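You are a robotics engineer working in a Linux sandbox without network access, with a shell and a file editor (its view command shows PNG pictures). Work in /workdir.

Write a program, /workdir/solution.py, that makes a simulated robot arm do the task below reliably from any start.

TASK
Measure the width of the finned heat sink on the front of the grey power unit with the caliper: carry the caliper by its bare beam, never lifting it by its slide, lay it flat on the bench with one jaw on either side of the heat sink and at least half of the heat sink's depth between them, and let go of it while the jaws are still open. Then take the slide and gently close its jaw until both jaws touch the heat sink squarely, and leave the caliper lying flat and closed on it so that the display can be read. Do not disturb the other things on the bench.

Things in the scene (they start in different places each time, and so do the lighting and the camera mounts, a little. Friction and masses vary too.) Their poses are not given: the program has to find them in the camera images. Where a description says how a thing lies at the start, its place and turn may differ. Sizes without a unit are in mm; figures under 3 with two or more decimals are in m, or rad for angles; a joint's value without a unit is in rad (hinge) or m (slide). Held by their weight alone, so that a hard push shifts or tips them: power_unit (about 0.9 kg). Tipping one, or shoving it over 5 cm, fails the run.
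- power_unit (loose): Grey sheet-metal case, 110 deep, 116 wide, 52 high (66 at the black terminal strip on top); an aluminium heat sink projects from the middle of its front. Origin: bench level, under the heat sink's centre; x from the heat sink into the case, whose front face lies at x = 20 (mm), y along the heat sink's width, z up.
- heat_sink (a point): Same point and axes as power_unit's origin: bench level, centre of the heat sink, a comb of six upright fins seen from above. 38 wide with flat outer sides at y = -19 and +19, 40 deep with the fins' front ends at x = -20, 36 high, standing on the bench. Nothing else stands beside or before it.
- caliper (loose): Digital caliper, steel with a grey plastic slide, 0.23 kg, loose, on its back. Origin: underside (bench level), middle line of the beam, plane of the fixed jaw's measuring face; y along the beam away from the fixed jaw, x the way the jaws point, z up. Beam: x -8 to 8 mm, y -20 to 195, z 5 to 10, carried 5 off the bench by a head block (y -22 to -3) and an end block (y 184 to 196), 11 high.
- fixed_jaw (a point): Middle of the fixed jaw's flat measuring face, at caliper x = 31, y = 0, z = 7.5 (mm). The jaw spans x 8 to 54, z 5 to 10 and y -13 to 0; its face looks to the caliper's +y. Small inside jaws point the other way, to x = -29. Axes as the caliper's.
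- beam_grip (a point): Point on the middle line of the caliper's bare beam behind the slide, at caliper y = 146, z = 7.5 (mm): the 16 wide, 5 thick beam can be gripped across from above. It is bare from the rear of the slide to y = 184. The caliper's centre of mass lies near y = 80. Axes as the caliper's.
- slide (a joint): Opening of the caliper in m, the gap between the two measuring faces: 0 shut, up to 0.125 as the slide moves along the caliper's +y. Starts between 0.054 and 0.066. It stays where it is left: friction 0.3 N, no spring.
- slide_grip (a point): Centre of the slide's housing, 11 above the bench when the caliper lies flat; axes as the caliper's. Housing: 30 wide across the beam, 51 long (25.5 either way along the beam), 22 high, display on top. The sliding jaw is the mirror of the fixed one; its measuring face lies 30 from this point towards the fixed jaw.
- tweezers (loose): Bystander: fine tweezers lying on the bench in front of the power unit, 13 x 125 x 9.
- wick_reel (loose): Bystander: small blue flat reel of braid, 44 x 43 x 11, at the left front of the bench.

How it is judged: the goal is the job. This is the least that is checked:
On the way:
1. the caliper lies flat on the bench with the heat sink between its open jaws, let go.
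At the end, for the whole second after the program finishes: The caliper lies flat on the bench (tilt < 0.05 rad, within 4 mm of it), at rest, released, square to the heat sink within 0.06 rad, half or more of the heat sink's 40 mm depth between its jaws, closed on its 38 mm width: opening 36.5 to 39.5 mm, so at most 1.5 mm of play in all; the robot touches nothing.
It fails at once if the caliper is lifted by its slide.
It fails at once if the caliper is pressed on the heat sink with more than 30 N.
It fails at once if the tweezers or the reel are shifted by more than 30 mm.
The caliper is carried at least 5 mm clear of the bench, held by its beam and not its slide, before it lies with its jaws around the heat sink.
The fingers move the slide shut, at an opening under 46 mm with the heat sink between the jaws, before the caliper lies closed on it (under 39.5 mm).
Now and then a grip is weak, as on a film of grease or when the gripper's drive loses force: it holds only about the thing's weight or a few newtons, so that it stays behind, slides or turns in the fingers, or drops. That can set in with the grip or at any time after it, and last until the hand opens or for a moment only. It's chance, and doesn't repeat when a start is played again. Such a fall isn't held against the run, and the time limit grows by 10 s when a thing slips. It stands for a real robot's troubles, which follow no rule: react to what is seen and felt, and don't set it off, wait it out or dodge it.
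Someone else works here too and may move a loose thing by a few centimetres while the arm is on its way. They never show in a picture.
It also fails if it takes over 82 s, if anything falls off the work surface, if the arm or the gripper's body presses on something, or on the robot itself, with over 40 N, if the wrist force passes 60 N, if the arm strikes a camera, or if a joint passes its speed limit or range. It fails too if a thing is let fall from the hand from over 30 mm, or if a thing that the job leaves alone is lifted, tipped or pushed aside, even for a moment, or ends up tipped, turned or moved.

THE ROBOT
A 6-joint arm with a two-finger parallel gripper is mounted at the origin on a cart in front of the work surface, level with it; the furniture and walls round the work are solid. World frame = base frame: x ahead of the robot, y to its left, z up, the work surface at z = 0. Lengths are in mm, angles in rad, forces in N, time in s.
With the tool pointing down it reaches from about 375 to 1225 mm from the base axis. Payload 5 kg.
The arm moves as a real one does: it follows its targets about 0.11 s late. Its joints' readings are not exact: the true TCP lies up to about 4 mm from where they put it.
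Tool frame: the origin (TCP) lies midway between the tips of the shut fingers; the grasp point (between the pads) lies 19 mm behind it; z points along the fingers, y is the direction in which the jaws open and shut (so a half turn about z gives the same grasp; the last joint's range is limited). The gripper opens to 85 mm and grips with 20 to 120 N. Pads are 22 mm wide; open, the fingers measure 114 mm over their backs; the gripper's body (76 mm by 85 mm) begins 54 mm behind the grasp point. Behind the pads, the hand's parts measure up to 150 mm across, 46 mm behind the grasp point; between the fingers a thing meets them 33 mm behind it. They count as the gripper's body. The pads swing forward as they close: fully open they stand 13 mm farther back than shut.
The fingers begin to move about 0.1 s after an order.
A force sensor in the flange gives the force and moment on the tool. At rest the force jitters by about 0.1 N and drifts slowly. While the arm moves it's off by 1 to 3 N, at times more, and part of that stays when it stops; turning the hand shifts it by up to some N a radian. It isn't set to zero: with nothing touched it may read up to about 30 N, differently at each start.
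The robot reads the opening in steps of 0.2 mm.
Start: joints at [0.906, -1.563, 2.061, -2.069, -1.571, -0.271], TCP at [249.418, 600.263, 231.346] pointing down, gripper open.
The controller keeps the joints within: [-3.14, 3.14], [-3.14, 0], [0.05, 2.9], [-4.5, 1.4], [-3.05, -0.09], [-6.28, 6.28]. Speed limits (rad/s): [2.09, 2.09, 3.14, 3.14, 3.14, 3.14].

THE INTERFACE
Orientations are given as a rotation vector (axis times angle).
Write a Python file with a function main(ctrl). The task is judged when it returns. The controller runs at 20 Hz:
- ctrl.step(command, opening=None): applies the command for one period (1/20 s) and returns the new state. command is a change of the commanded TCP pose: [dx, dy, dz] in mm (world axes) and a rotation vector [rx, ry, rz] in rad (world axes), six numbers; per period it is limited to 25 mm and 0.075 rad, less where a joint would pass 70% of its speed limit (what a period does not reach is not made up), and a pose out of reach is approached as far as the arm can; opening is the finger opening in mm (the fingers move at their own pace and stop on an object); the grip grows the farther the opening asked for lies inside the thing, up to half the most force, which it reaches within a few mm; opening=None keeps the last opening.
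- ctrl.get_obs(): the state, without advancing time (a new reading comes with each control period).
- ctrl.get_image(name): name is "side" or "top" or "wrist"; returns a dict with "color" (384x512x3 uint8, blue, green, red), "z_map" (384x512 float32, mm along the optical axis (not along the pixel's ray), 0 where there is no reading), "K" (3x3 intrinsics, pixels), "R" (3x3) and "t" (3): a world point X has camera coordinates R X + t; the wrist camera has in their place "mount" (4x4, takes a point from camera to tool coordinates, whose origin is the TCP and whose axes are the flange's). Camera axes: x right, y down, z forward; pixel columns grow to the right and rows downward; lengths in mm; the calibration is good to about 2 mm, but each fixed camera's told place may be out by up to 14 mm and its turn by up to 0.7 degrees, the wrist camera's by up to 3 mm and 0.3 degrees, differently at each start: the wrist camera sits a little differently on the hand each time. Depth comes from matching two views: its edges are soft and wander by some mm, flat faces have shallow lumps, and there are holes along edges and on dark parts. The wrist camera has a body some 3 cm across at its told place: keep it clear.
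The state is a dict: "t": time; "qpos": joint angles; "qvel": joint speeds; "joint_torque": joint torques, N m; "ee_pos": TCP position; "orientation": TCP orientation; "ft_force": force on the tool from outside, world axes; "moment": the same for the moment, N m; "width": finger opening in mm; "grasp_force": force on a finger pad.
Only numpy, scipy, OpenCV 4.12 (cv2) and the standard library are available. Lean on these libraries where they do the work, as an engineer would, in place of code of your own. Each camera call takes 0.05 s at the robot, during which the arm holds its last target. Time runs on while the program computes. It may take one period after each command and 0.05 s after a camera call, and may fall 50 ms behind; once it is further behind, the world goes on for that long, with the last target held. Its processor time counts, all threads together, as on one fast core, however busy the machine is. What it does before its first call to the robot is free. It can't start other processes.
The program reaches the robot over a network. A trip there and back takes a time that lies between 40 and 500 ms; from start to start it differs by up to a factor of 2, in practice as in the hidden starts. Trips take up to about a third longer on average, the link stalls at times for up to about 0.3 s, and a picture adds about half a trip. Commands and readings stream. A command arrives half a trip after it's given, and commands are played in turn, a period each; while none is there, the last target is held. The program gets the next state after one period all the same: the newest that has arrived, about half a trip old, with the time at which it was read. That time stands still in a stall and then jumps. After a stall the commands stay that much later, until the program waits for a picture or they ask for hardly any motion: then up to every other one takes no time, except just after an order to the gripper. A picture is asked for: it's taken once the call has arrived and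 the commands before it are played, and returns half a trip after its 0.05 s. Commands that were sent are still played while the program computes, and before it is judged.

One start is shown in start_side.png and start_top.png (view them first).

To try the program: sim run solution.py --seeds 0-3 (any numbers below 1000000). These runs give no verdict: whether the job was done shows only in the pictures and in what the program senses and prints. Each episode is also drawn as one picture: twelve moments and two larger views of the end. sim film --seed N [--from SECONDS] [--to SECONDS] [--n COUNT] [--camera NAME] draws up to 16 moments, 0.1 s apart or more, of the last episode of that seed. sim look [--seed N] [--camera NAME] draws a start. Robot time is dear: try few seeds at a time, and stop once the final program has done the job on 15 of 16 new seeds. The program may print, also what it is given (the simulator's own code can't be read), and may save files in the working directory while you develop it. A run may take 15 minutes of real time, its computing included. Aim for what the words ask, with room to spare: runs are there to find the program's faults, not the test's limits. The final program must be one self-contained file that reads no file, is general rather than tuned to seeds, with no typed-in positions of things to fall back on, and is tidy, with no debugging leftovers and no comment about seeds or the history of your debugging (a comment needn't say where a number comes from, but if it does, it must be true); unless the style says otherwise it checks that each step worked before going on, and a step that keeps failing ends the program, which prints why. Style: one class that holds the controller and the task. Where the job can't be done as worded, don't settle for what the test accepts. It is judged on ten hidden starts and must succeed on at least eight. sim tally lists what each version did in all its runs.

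View /workdir/start_side.png

View /workdir/start_top.png

```bash
cd /workdir; ls -la; sim --help; sim run --help; sim film --help; sim look --help; python3 -V; nproc
```

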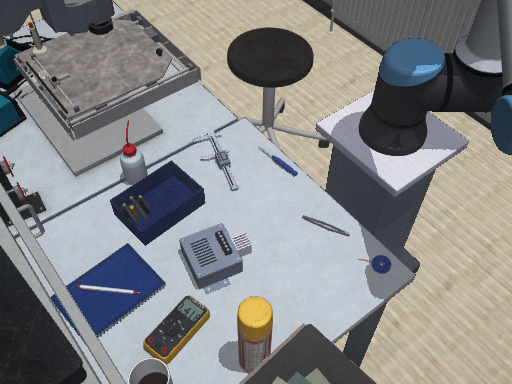

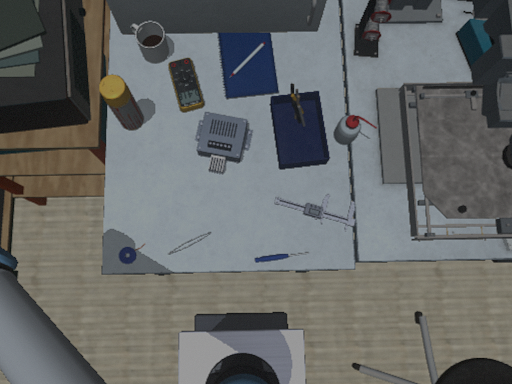

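```text
total 628
drwxr-xr-x  3 agent agent   4096 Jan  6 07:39 .
drwxr-xr-x 23 root  root    4096 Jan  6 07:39 ..
drwxr-xr-x  2 agent agent   4096 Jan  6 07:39 pics
-rw-r--r--  1 agent agent 349202 Jan  1  1970 start_side.png
-rw-r--r--  1 agent agent 276239 Jan  1  1970 start_top.png
usage: sim [-h] {run,look,film,tally} ...

positional arguments:
  {run,look,film,tally}

options:
  -h, --help            show this help message and exit
usage: sim run [-h] [--seeds SEEDS] [--film] program

positional arguments:
  program

options:
  -h, --help     show this help message and exit
  --seeds SEEDS
  --film
usage: sim film [-h] [--seed SEED] [--from START] [--to STOP] [--n N]
                [--camera CAMERA]

options:
  -h, --help       show this help message and exit
  --seed SEED
  --from START
  --to STOP
  --n N
  --camera CAMERA
usage: sim look [-h] [--seed SEED] [--camera CAMERA]

options:
  -h, --help       show this help message and exit
  --seed SEED
  --camera CAMERA
Python 3.13.15
4
```

```bash
cd /workdir; for s in 1 2 3 4 5 6; do sim look --seed $s --camera top; done; sim look --seed 1; ls pics; sim tally
```

```text
picture: /workdir/pics/look_1.png
picture: /workdir/pics/look_2.png
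picture: /workdir/pics/look_3.png
picture: /workdir/pics/look_4.png
picture: /workdir/pics/look_5.png
picture: /workdir/pics/look_6.png
picture: /workdir/pics/look_7.png
look_1.png
look_2.png
look_3.png
look_4.png
look_5.png
look_6.png
look_7.png
no runs yet
```

```bash
cd /workdir; python3 -c "
import cv2,numpy as np
im=[cv2.imread(f'pics/look_{i}.png') for i in range(1,8)]
print([i.shape for i in im])
cv2.imwrite('m.png',np.vstack([np.hstack(im[:3]),np.hstack(im[3:6])]))"
```

View /workdir/m.png

```text
[(384, 512, 3), (384, 512, 3), (384, 512, 3), (384, 512, 3), (384, 512, 3), (384, 512, 3), (384, 512, 3)]
```

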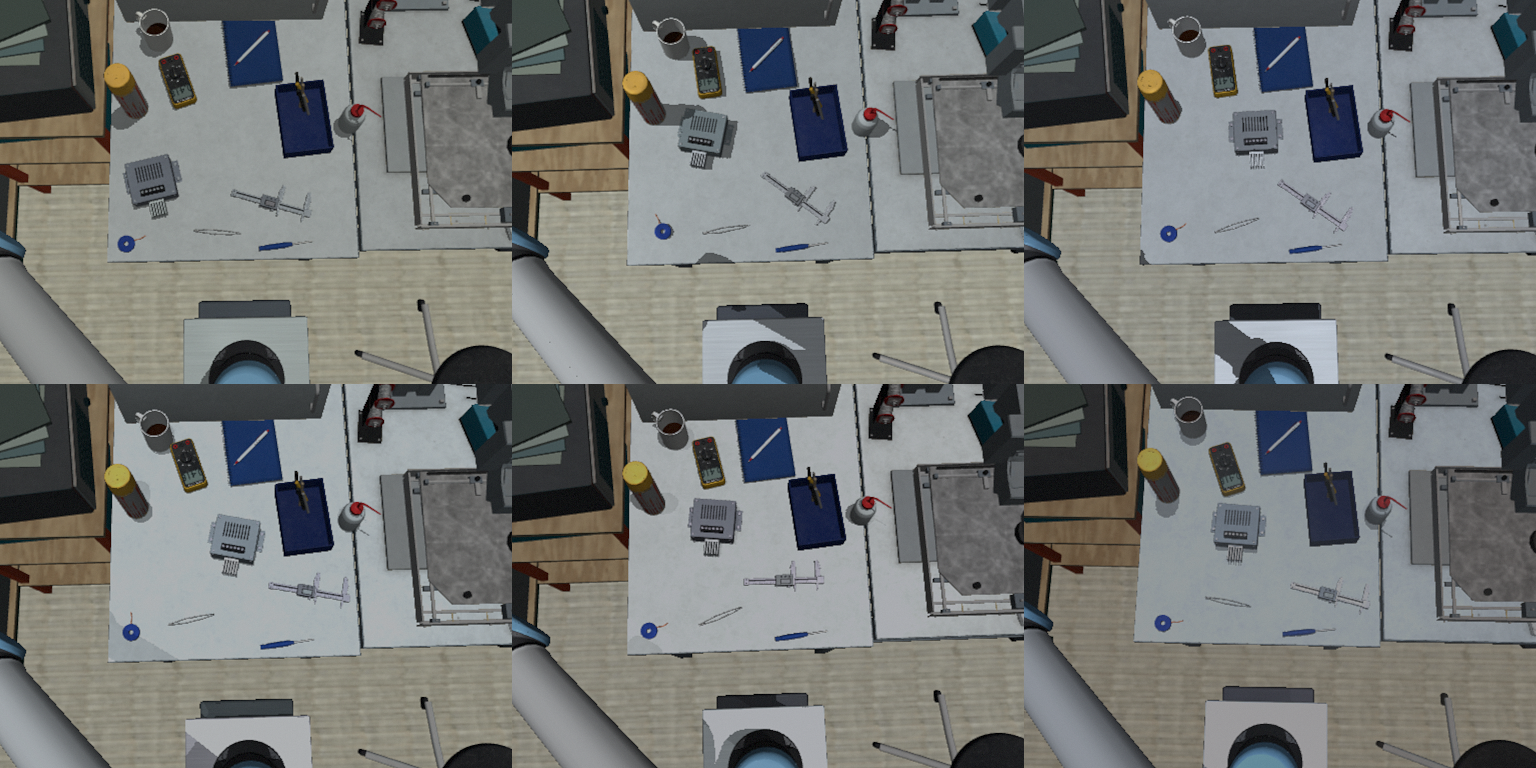

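```bash
cd /workdir; mkdir -p d; cat > probe0.py <<'E'
import numpy as np, pickle,time
def main(ctrl):
    o=ctrl.get_obs(); print(o)
    D={}
    for n in ("top","side","wrist"):
        D[n]=ctrl.get_image(n); print(n,ctrl.get_obs()['t'],{k:v for k,v in D[n].items() if k not in('color','z_map')})
    D['obs']=o
    for i in range(5): print(ctrl.step([0]*6)['t'])
    pickle.dump(D,open('d/p0.pkl','wb'))
E
sim run probe0.py --seeds 1
```

```text
seed 1: ran (3.01 s)
  peaks (forces smoothed over 0.04 s; joint_speed as a share of its limit): {'wrist_N': 0.03, 'joint_speed': 0.0}
  printed:
    {'t': 0.0, 'qpos': array([ 0.90600041, -1.56329869,  2.06120033, -2.06880166, -1.57079889,
           -0.27099877]), 'qvel': array([-5.59379736e-04,  9.32179597e-04, -3.63986293e-03,  6.63523811e-05,
            4.30169537e-03,  2.97555710e-03]), 'joint_torque': array([ 2.31833068e-02, -4.21472464e+01, -4.13662163e+01, -4.12861159e+00,
            2.55998977e-02,  2.12177502e-02]), 'ee_pos': array([249.41811066, 600.26397488, 231.34532363]), 'orientation': array([-2.61307180e+00, -1.74392432e+00, -1.55993746e-04]), 'ft_force': array([  1.76279407, -11.94628676,  -5.32712473]), 'moment': array([-0.12500651,  0.050571  , -0.14592817]), 'grasp_force': 0.0, 'width': 85.47}
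    top 0.3 {'K': array([[503.64762334,   0.        , 245.90618627],
           [  0.        , 503.64762334, 196.18825423],
           [  0.        ,   0.        ,   1.        ]]), 'R': array([[-0.01877029, -0.99982236, -0.00171055],
           [-0.98612431,  0.01879532, -0.16494116],
           [ 0.16494401, -0.00140918, -0.98630192]]), 't': array([  17.96347162,  449.24044034, 1267.94466368])}
    side 0.75 {'K': array([[541.05634898,   0.        , 258.47685307],
           [  0.        , 541.05634898, 194.57761198],
           [  0.        ,   0.        ,   1.        ]]), 'R': array([[-0.76612318,  0.64267908, -0.00434307],
           [ 0.50708405,  0.60030397, -0.61846658],
           [-0.39486838, -0.47602389, -0.7857991 ]]), 't': array([ 370.06921292, -203.63843341, 1556.42719442])}
    wrist 1.175 {'K': array([[296.17059699,   0.        , 253.74317385],
           [  0.        , 296.17059699, 191.26304306],
           [  0.        ,   0.        ,   1.        ]]), 'mount': array([[-9.69097739e-04, -9.60316480e-01, -2.78910952e-01,
             7.07477409e+01],
           [ 9.99999481e-01, -1.01820662e-03,  3.12048021e-05,
            -2.48596052e+00],
           [-3.13955464e-04, -2.78910777e-01,  9.60316968e-01,
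            -1.43020602e+02],
           [ 0.00000000e+00,  0.00000000e+00,  0.00000000e+00,
             1.00000000e+00]])}
    1.175
    1.2167
    1.2667
    1.3917
    1.4333
seed 1 drawn, picture: /workdir/pics/film_1_1.png
1 run
```

```bash
cd /workdir; cat > v0.py <<'E'
import pickle,cv2,numpy as np
from scipy.spatial.transform import Rotation as Ro
D=pickle.load(open('d/p0.pkl','rb'))
print(Ro.from_rotvec(D['obs']['orientation']).as_matrix().round(3))
def cloud(im):
    z=im['z_map'];K=im['K'];v,u=np.mgrid[:384,:512]
    P=np.dstack([(u-K[0,2])/K[0,0]*z,(v-K[1,2])/K[1,1]*z,z])
    return (P-im['t'])@im['R']
r=[]
for n in('top','side'):
    P=cloud(D[n]);h=cv2.applyColorMap(np.clip((P[...,2]+20)*2.5,0,255).astype('u1'),cv2.COLORMAP_TURBO);h[D[n]['z_map']==0]=0
    r.append(np.hstack([D[n]['color'],h]))
    if n=='top':
        for p in[(110,260),(357,255),(159,208),(270,202),(120,77),(300,120)]:print(p,P[p[1],p[0]])
z=D['wrist']['z_map'];h=cv2.applyColorMap(np.clip(z/4,0,255).astype('u1'),cv2.COLORMAP_TURBO)
r.append(np.hstack([D['wrist']['color'],h]))
cv2.imwrite('m.png',np.vstack(r))
E
python3 v0.py
```

View /workdir/m.png

```text
[[ 0.384  0.923  0.   ]
 [ 0.923 -0.384  0.   ]
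 [ 0.     0.    -1.   ]]
(110, 260) [ 234.20421532   11.30342666 1324.70523052]
(357, 255) [ 234.20421532   11.30342666 1324.70523052]
(159, 208) [425.09140355 237.0616063   22.07331252]
(270, 202) [437.22387606 -53.88764574  10.46005576]
(120, 77) [704.36352899 296.06534084 220.08232501]
(300, 120) [ 665.50595123 -142.97120654   -4.06421643]
```

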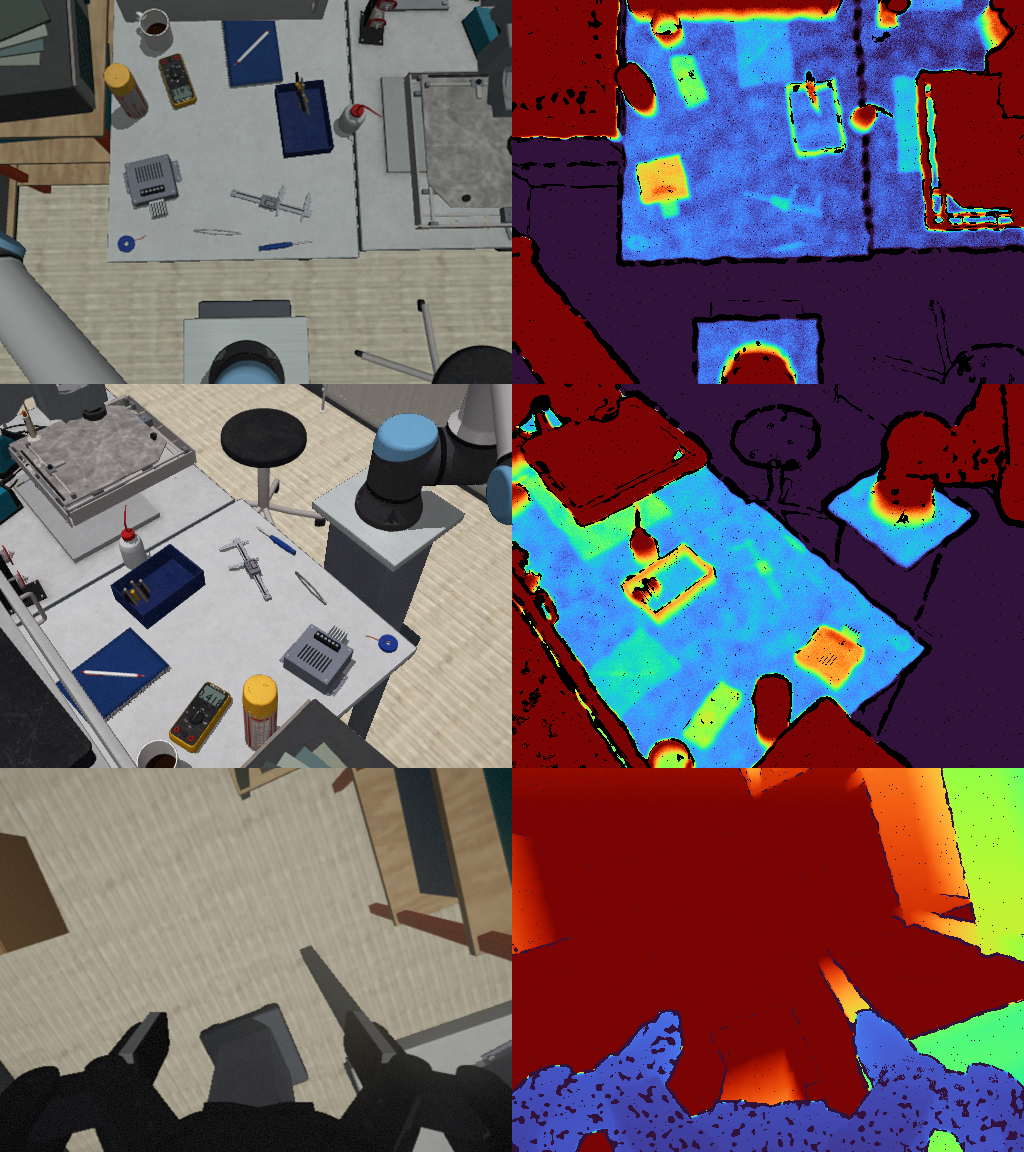

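```bash
cd /workdir; cat > probe1.py <<'E'
import numpy as np, pickle
from scipy.spatial.transform import Rotation as Ro
def down(y): return Ro.from_euler('z',y)*Ro.from_euler('x',np.pi)
def main(ctrl):
    o=ctrl.get_obs(); S={'p':o['ee_pos'].copy(),'r':Ro.from_rotvec(o['orientation'])}
    L=[];log=[]
    def move(p,yaw,op=None):
        p=np.array(p,float);d=p-S['p'];r=(down(yaw)*S['r'].inv()).as_rotvec()
        n=int(max(np.linalg.norm(d)/20*1.6,np.linalg.norm(r)/.06*1.6,10))
        s=(1-np.cos(np.linspace(0,np.pi,n+1)))/2
        for k in np.diff(s): log.append(ctrl.step(np.r_[d*k,r*k],op))
        S['p']=p;S['r']=down(yaw)
        for k in range(6): log.append(ctrl.step([0]*6,op))
        im=ctrl.get_image('wrist');im['obs']=ctrl.get_obs();L.append(im)
        o=im['obs'];print(o['t'],o['ee_pos']-p,(Ro.from_rotvec(o['orientation'])*S['r'].inv()).as_rotvec(),o['width'],o['qpos'].round(2),o['ft_force'].round(1))
    y=-np.pi/2
    move([440,-20,220],y)
    move([440,-30,110],y-.27)
    move([445,-40,60],y-.27,40)
    move([450,0,35],y-.27,40)
    move([440,100,120],y,16)
    move([420,265,120],y+.17,0)
    move([420,265,85],y+.17,45)
    pickle.dump((L,log),open('d/p1.pkl','wb'))
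E
sim run probe1.py --seeds 1
cat > v1.py <<'E'
import pickle,cv2,numpy as np
from scipy.spatial.transform import Rotation as Ro
L,log=pickle.load(open('d/p1.pkl','rb'))
def cloud(im):
    z=im['z_map'];K=im['K'];v,u=np.mgrid[:384,:512]
    P=np.dstack([(u-K[0,2])/K[0,0]*z,(v-K[1,2])/K[1,1]*z,z])
    M=im['mount'];P=P@M[:3,:3].T+M[:3,3]
    return P@Ro.from_rotvec(im['obs']['orientation']).as_matrix().T+im['obs']['ee_pos']
r=[]
for im in L:
    P=cloud(im);h=cv2.applyColorMap(np.clip((P[...,2]+10)*4,0,255).astype('u1'),cv2.COLORMAP_TURBO);h[im['z_map']==0]=0
    r.append(np.hstack([im['color'],h]))
r.append(r[0]*0)
cv2.imwrite('m.png',np.hstack([np.vstack(r[:4]),np.vstack(r[4:])]))
E
python3 v1.py
```

View /workdir/m.png

```text
seed 1: ran (13.27 s)
  peaks (forces smoothed over 0.04 s; joint_speed as a share of its limit): {'wrist_N': 2.81, 'joint_speed': 0.42}
  printed:
    4.2667 [-0.00028319 -0.00196918  0.00024631] [1.39105324e-06 4.56894681e-06 4.10623788e-06] 85.47 [-0.45 -1.96  2.39 -2.   -1.57  1.12] [-3.9 -6.2 -5.2]
    5.4833 [-0.0112406   0.00302453 -0.01284838] [3.21605748e-05 5.88044595e-05 3.49171667e-05] 85.47 [-0.47 -1.81  2.53 -2.29 -1.57  1.37] [-3.1 -5.5 -4.9]
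    6.75 [-0.00166012 -0.00238384 -0.00252283] [ 4.41625298e-06  1.01279646e-05 -6.88202876e-06] 39.96 [-0.49 -1.69  2.57 -2.45 -1.57  1.35] [-2.6 -5.6 -5. ]
    8.0 [-0.00117506  0.00177319 -0.00273224] [2.67624711e-06 1.15219126e-05 1.50910364e-05] 39.96 [-0.4  -1.62  2.58 -2.53 -1.57  1.44] [-2.5 -6.3 -4.6]
    9.225 [0.00325875 0.00450216 0.00712236] [-1.52691817e-06 -2.46331250e-05  9.68238706e-06] 15.984000000000002 [-0.17 -1.8   2.5  -2.27 -1.57  1.4 ] [-3.3 -7.1 -5.8]
    10.6083 [-0.00800545  0.00590027 -0.00595459] [-5.55630363e-07  1.34534966e-05  3.13322620e-05] 0.0 [ 0.2  -1.71  2.43 -2.3  -1.57  1.61] [-3.5 -7.5 -5.1]
    11.85 [-0.00288191 -0.00100118 -0.00543034] [-2.13851363e-06  1.91493803e-05  2.35478801e-06] 45.066 [ 0.2  -1.64  2.46 -2.39 -1.57  1.61] [-3.7 -7.5 -5.2]
seed 1 drawn, picture: /workdir/pics/film_2_1.png
1 run
```

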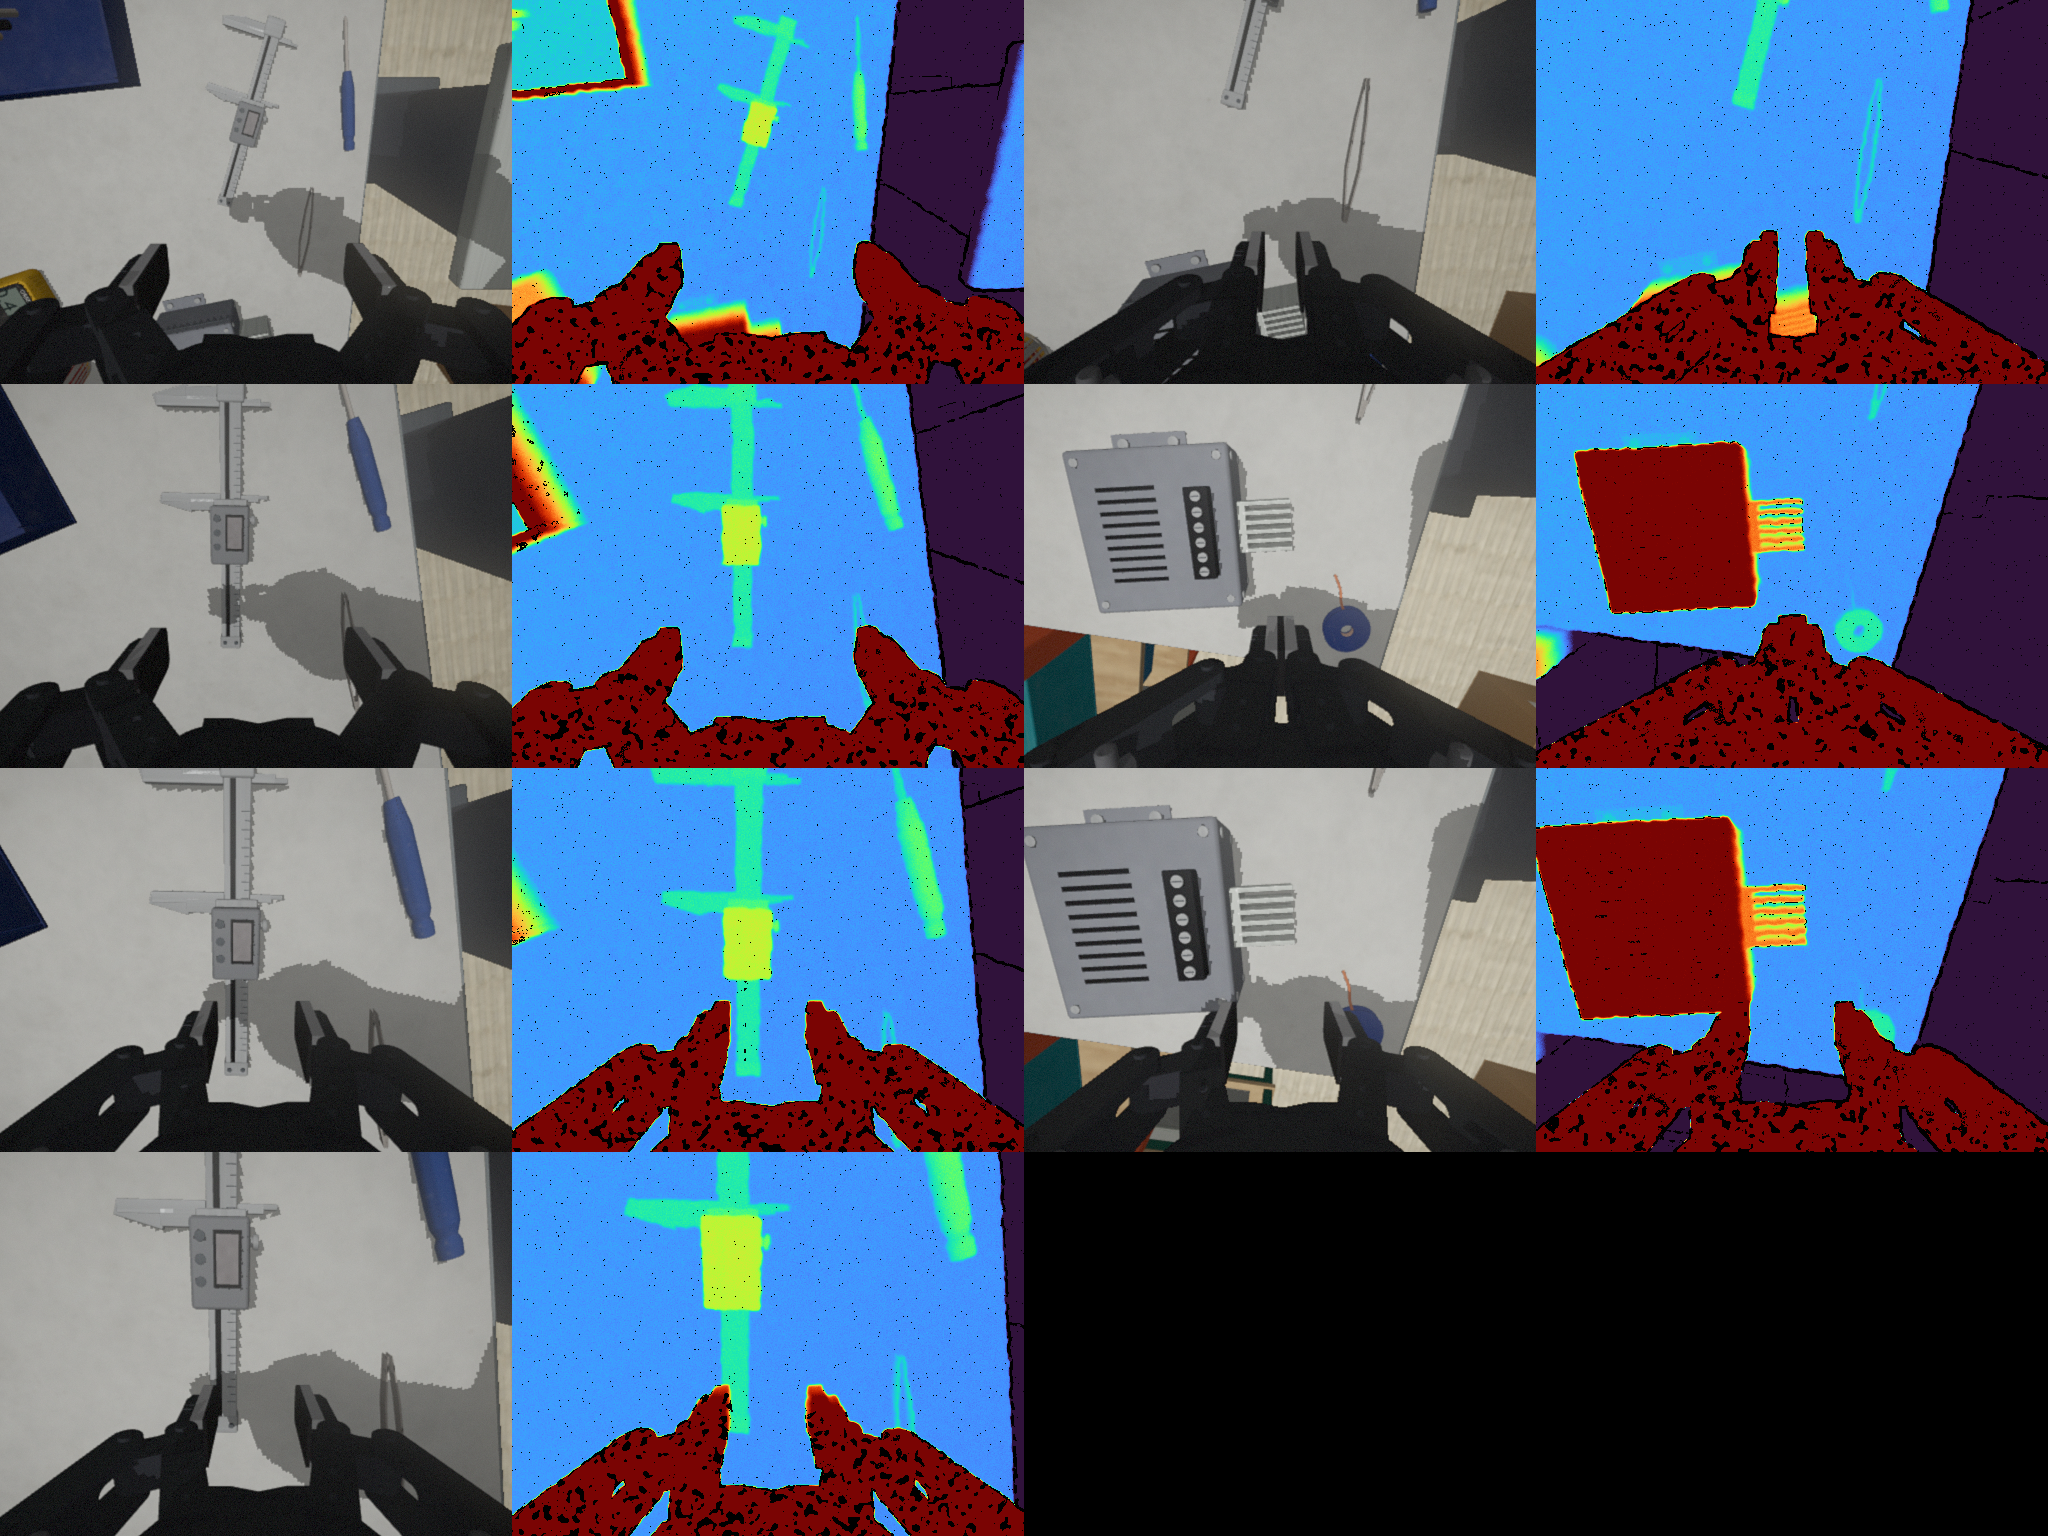

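```bash
cd /workdir; cat > v2.py <<'E'
import pickle,cv2,numpy as np
from scipy.spatial.transform import Rotation as Ro
L,log=pickle.load(open('d/p1.pkl','rb'))
exec(open('v1.py').read().split('r=[]')[0])
for im in L:
    P=cloud(im);m=(im['z_map']>0)&(abs(P[...,2])<6)
    Q=P[m];c=im['obs']['ee_pos']
    for t in(5,2,1):
        A=np.c_[Q[:,:2]-c[:2],np.ones(len(Q))];w=np.linalg.lstsq(A,Q[:,2],rcond=None)[0];r=Q[:,2]-A@w;Q=Q[abs(r)<t]
    print(w.round(4),r.std())
def z(im,x0,y0,w,h,k):
    c=cv2.resize(im['color'][y0:y0+h,x0:x0+w],None,fx=k,fy=k,interpolation=cv2.INTER_CUBIC)
    P=cloud(im);H=cv2.applyColorMap(np.clip((P[...,2]+5)*6,0,255).astype('u1'),cv2.COLORMAP_TURBO);H[im['z_map']==0]=0
    return np.hstack([cv2.convertScaleAbs(c,alpha=1.4),cv2.resize(H[y0:y0+h,x0:x0+w],None,fx=k,fy=k,interpolation=0)])
cv2.imwrite('m.png',np.vstack([z(L[3],105,20,200,150,5),z(L[6],150,70,200,130,5)]))
cv2.imwrite('m2.png',np.vstack([z(L[1],135,0,200,150,5),z(L[3],160,200,200,130,5)]))
E
python3 v2.py
```

View /workdir/m.png

View /workdir/m2.png

```text
[ 2.6000e-03 -2.6000e-03  2.9492e+00] 0.7713173522379083
[ 0.0027 -0.0031  2.6218] 0.682877037162543
[ 2.4000e-03 -2.8000e-03  2.4356e+00] 0.6613084620734204
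[ 0.0027 -0.0028  2.2973] 0.645295656467855
[ 2.8000e-03 -1.8000e-03  2.6542e+00] 0.7026325578168571
[ 4.0000e-03 -1.1000e-03  2.6917e+00] 0.7156530119897333
[ 4.200e-03 -1.100e-03  2.552e+00] 0.6926625270317042
```

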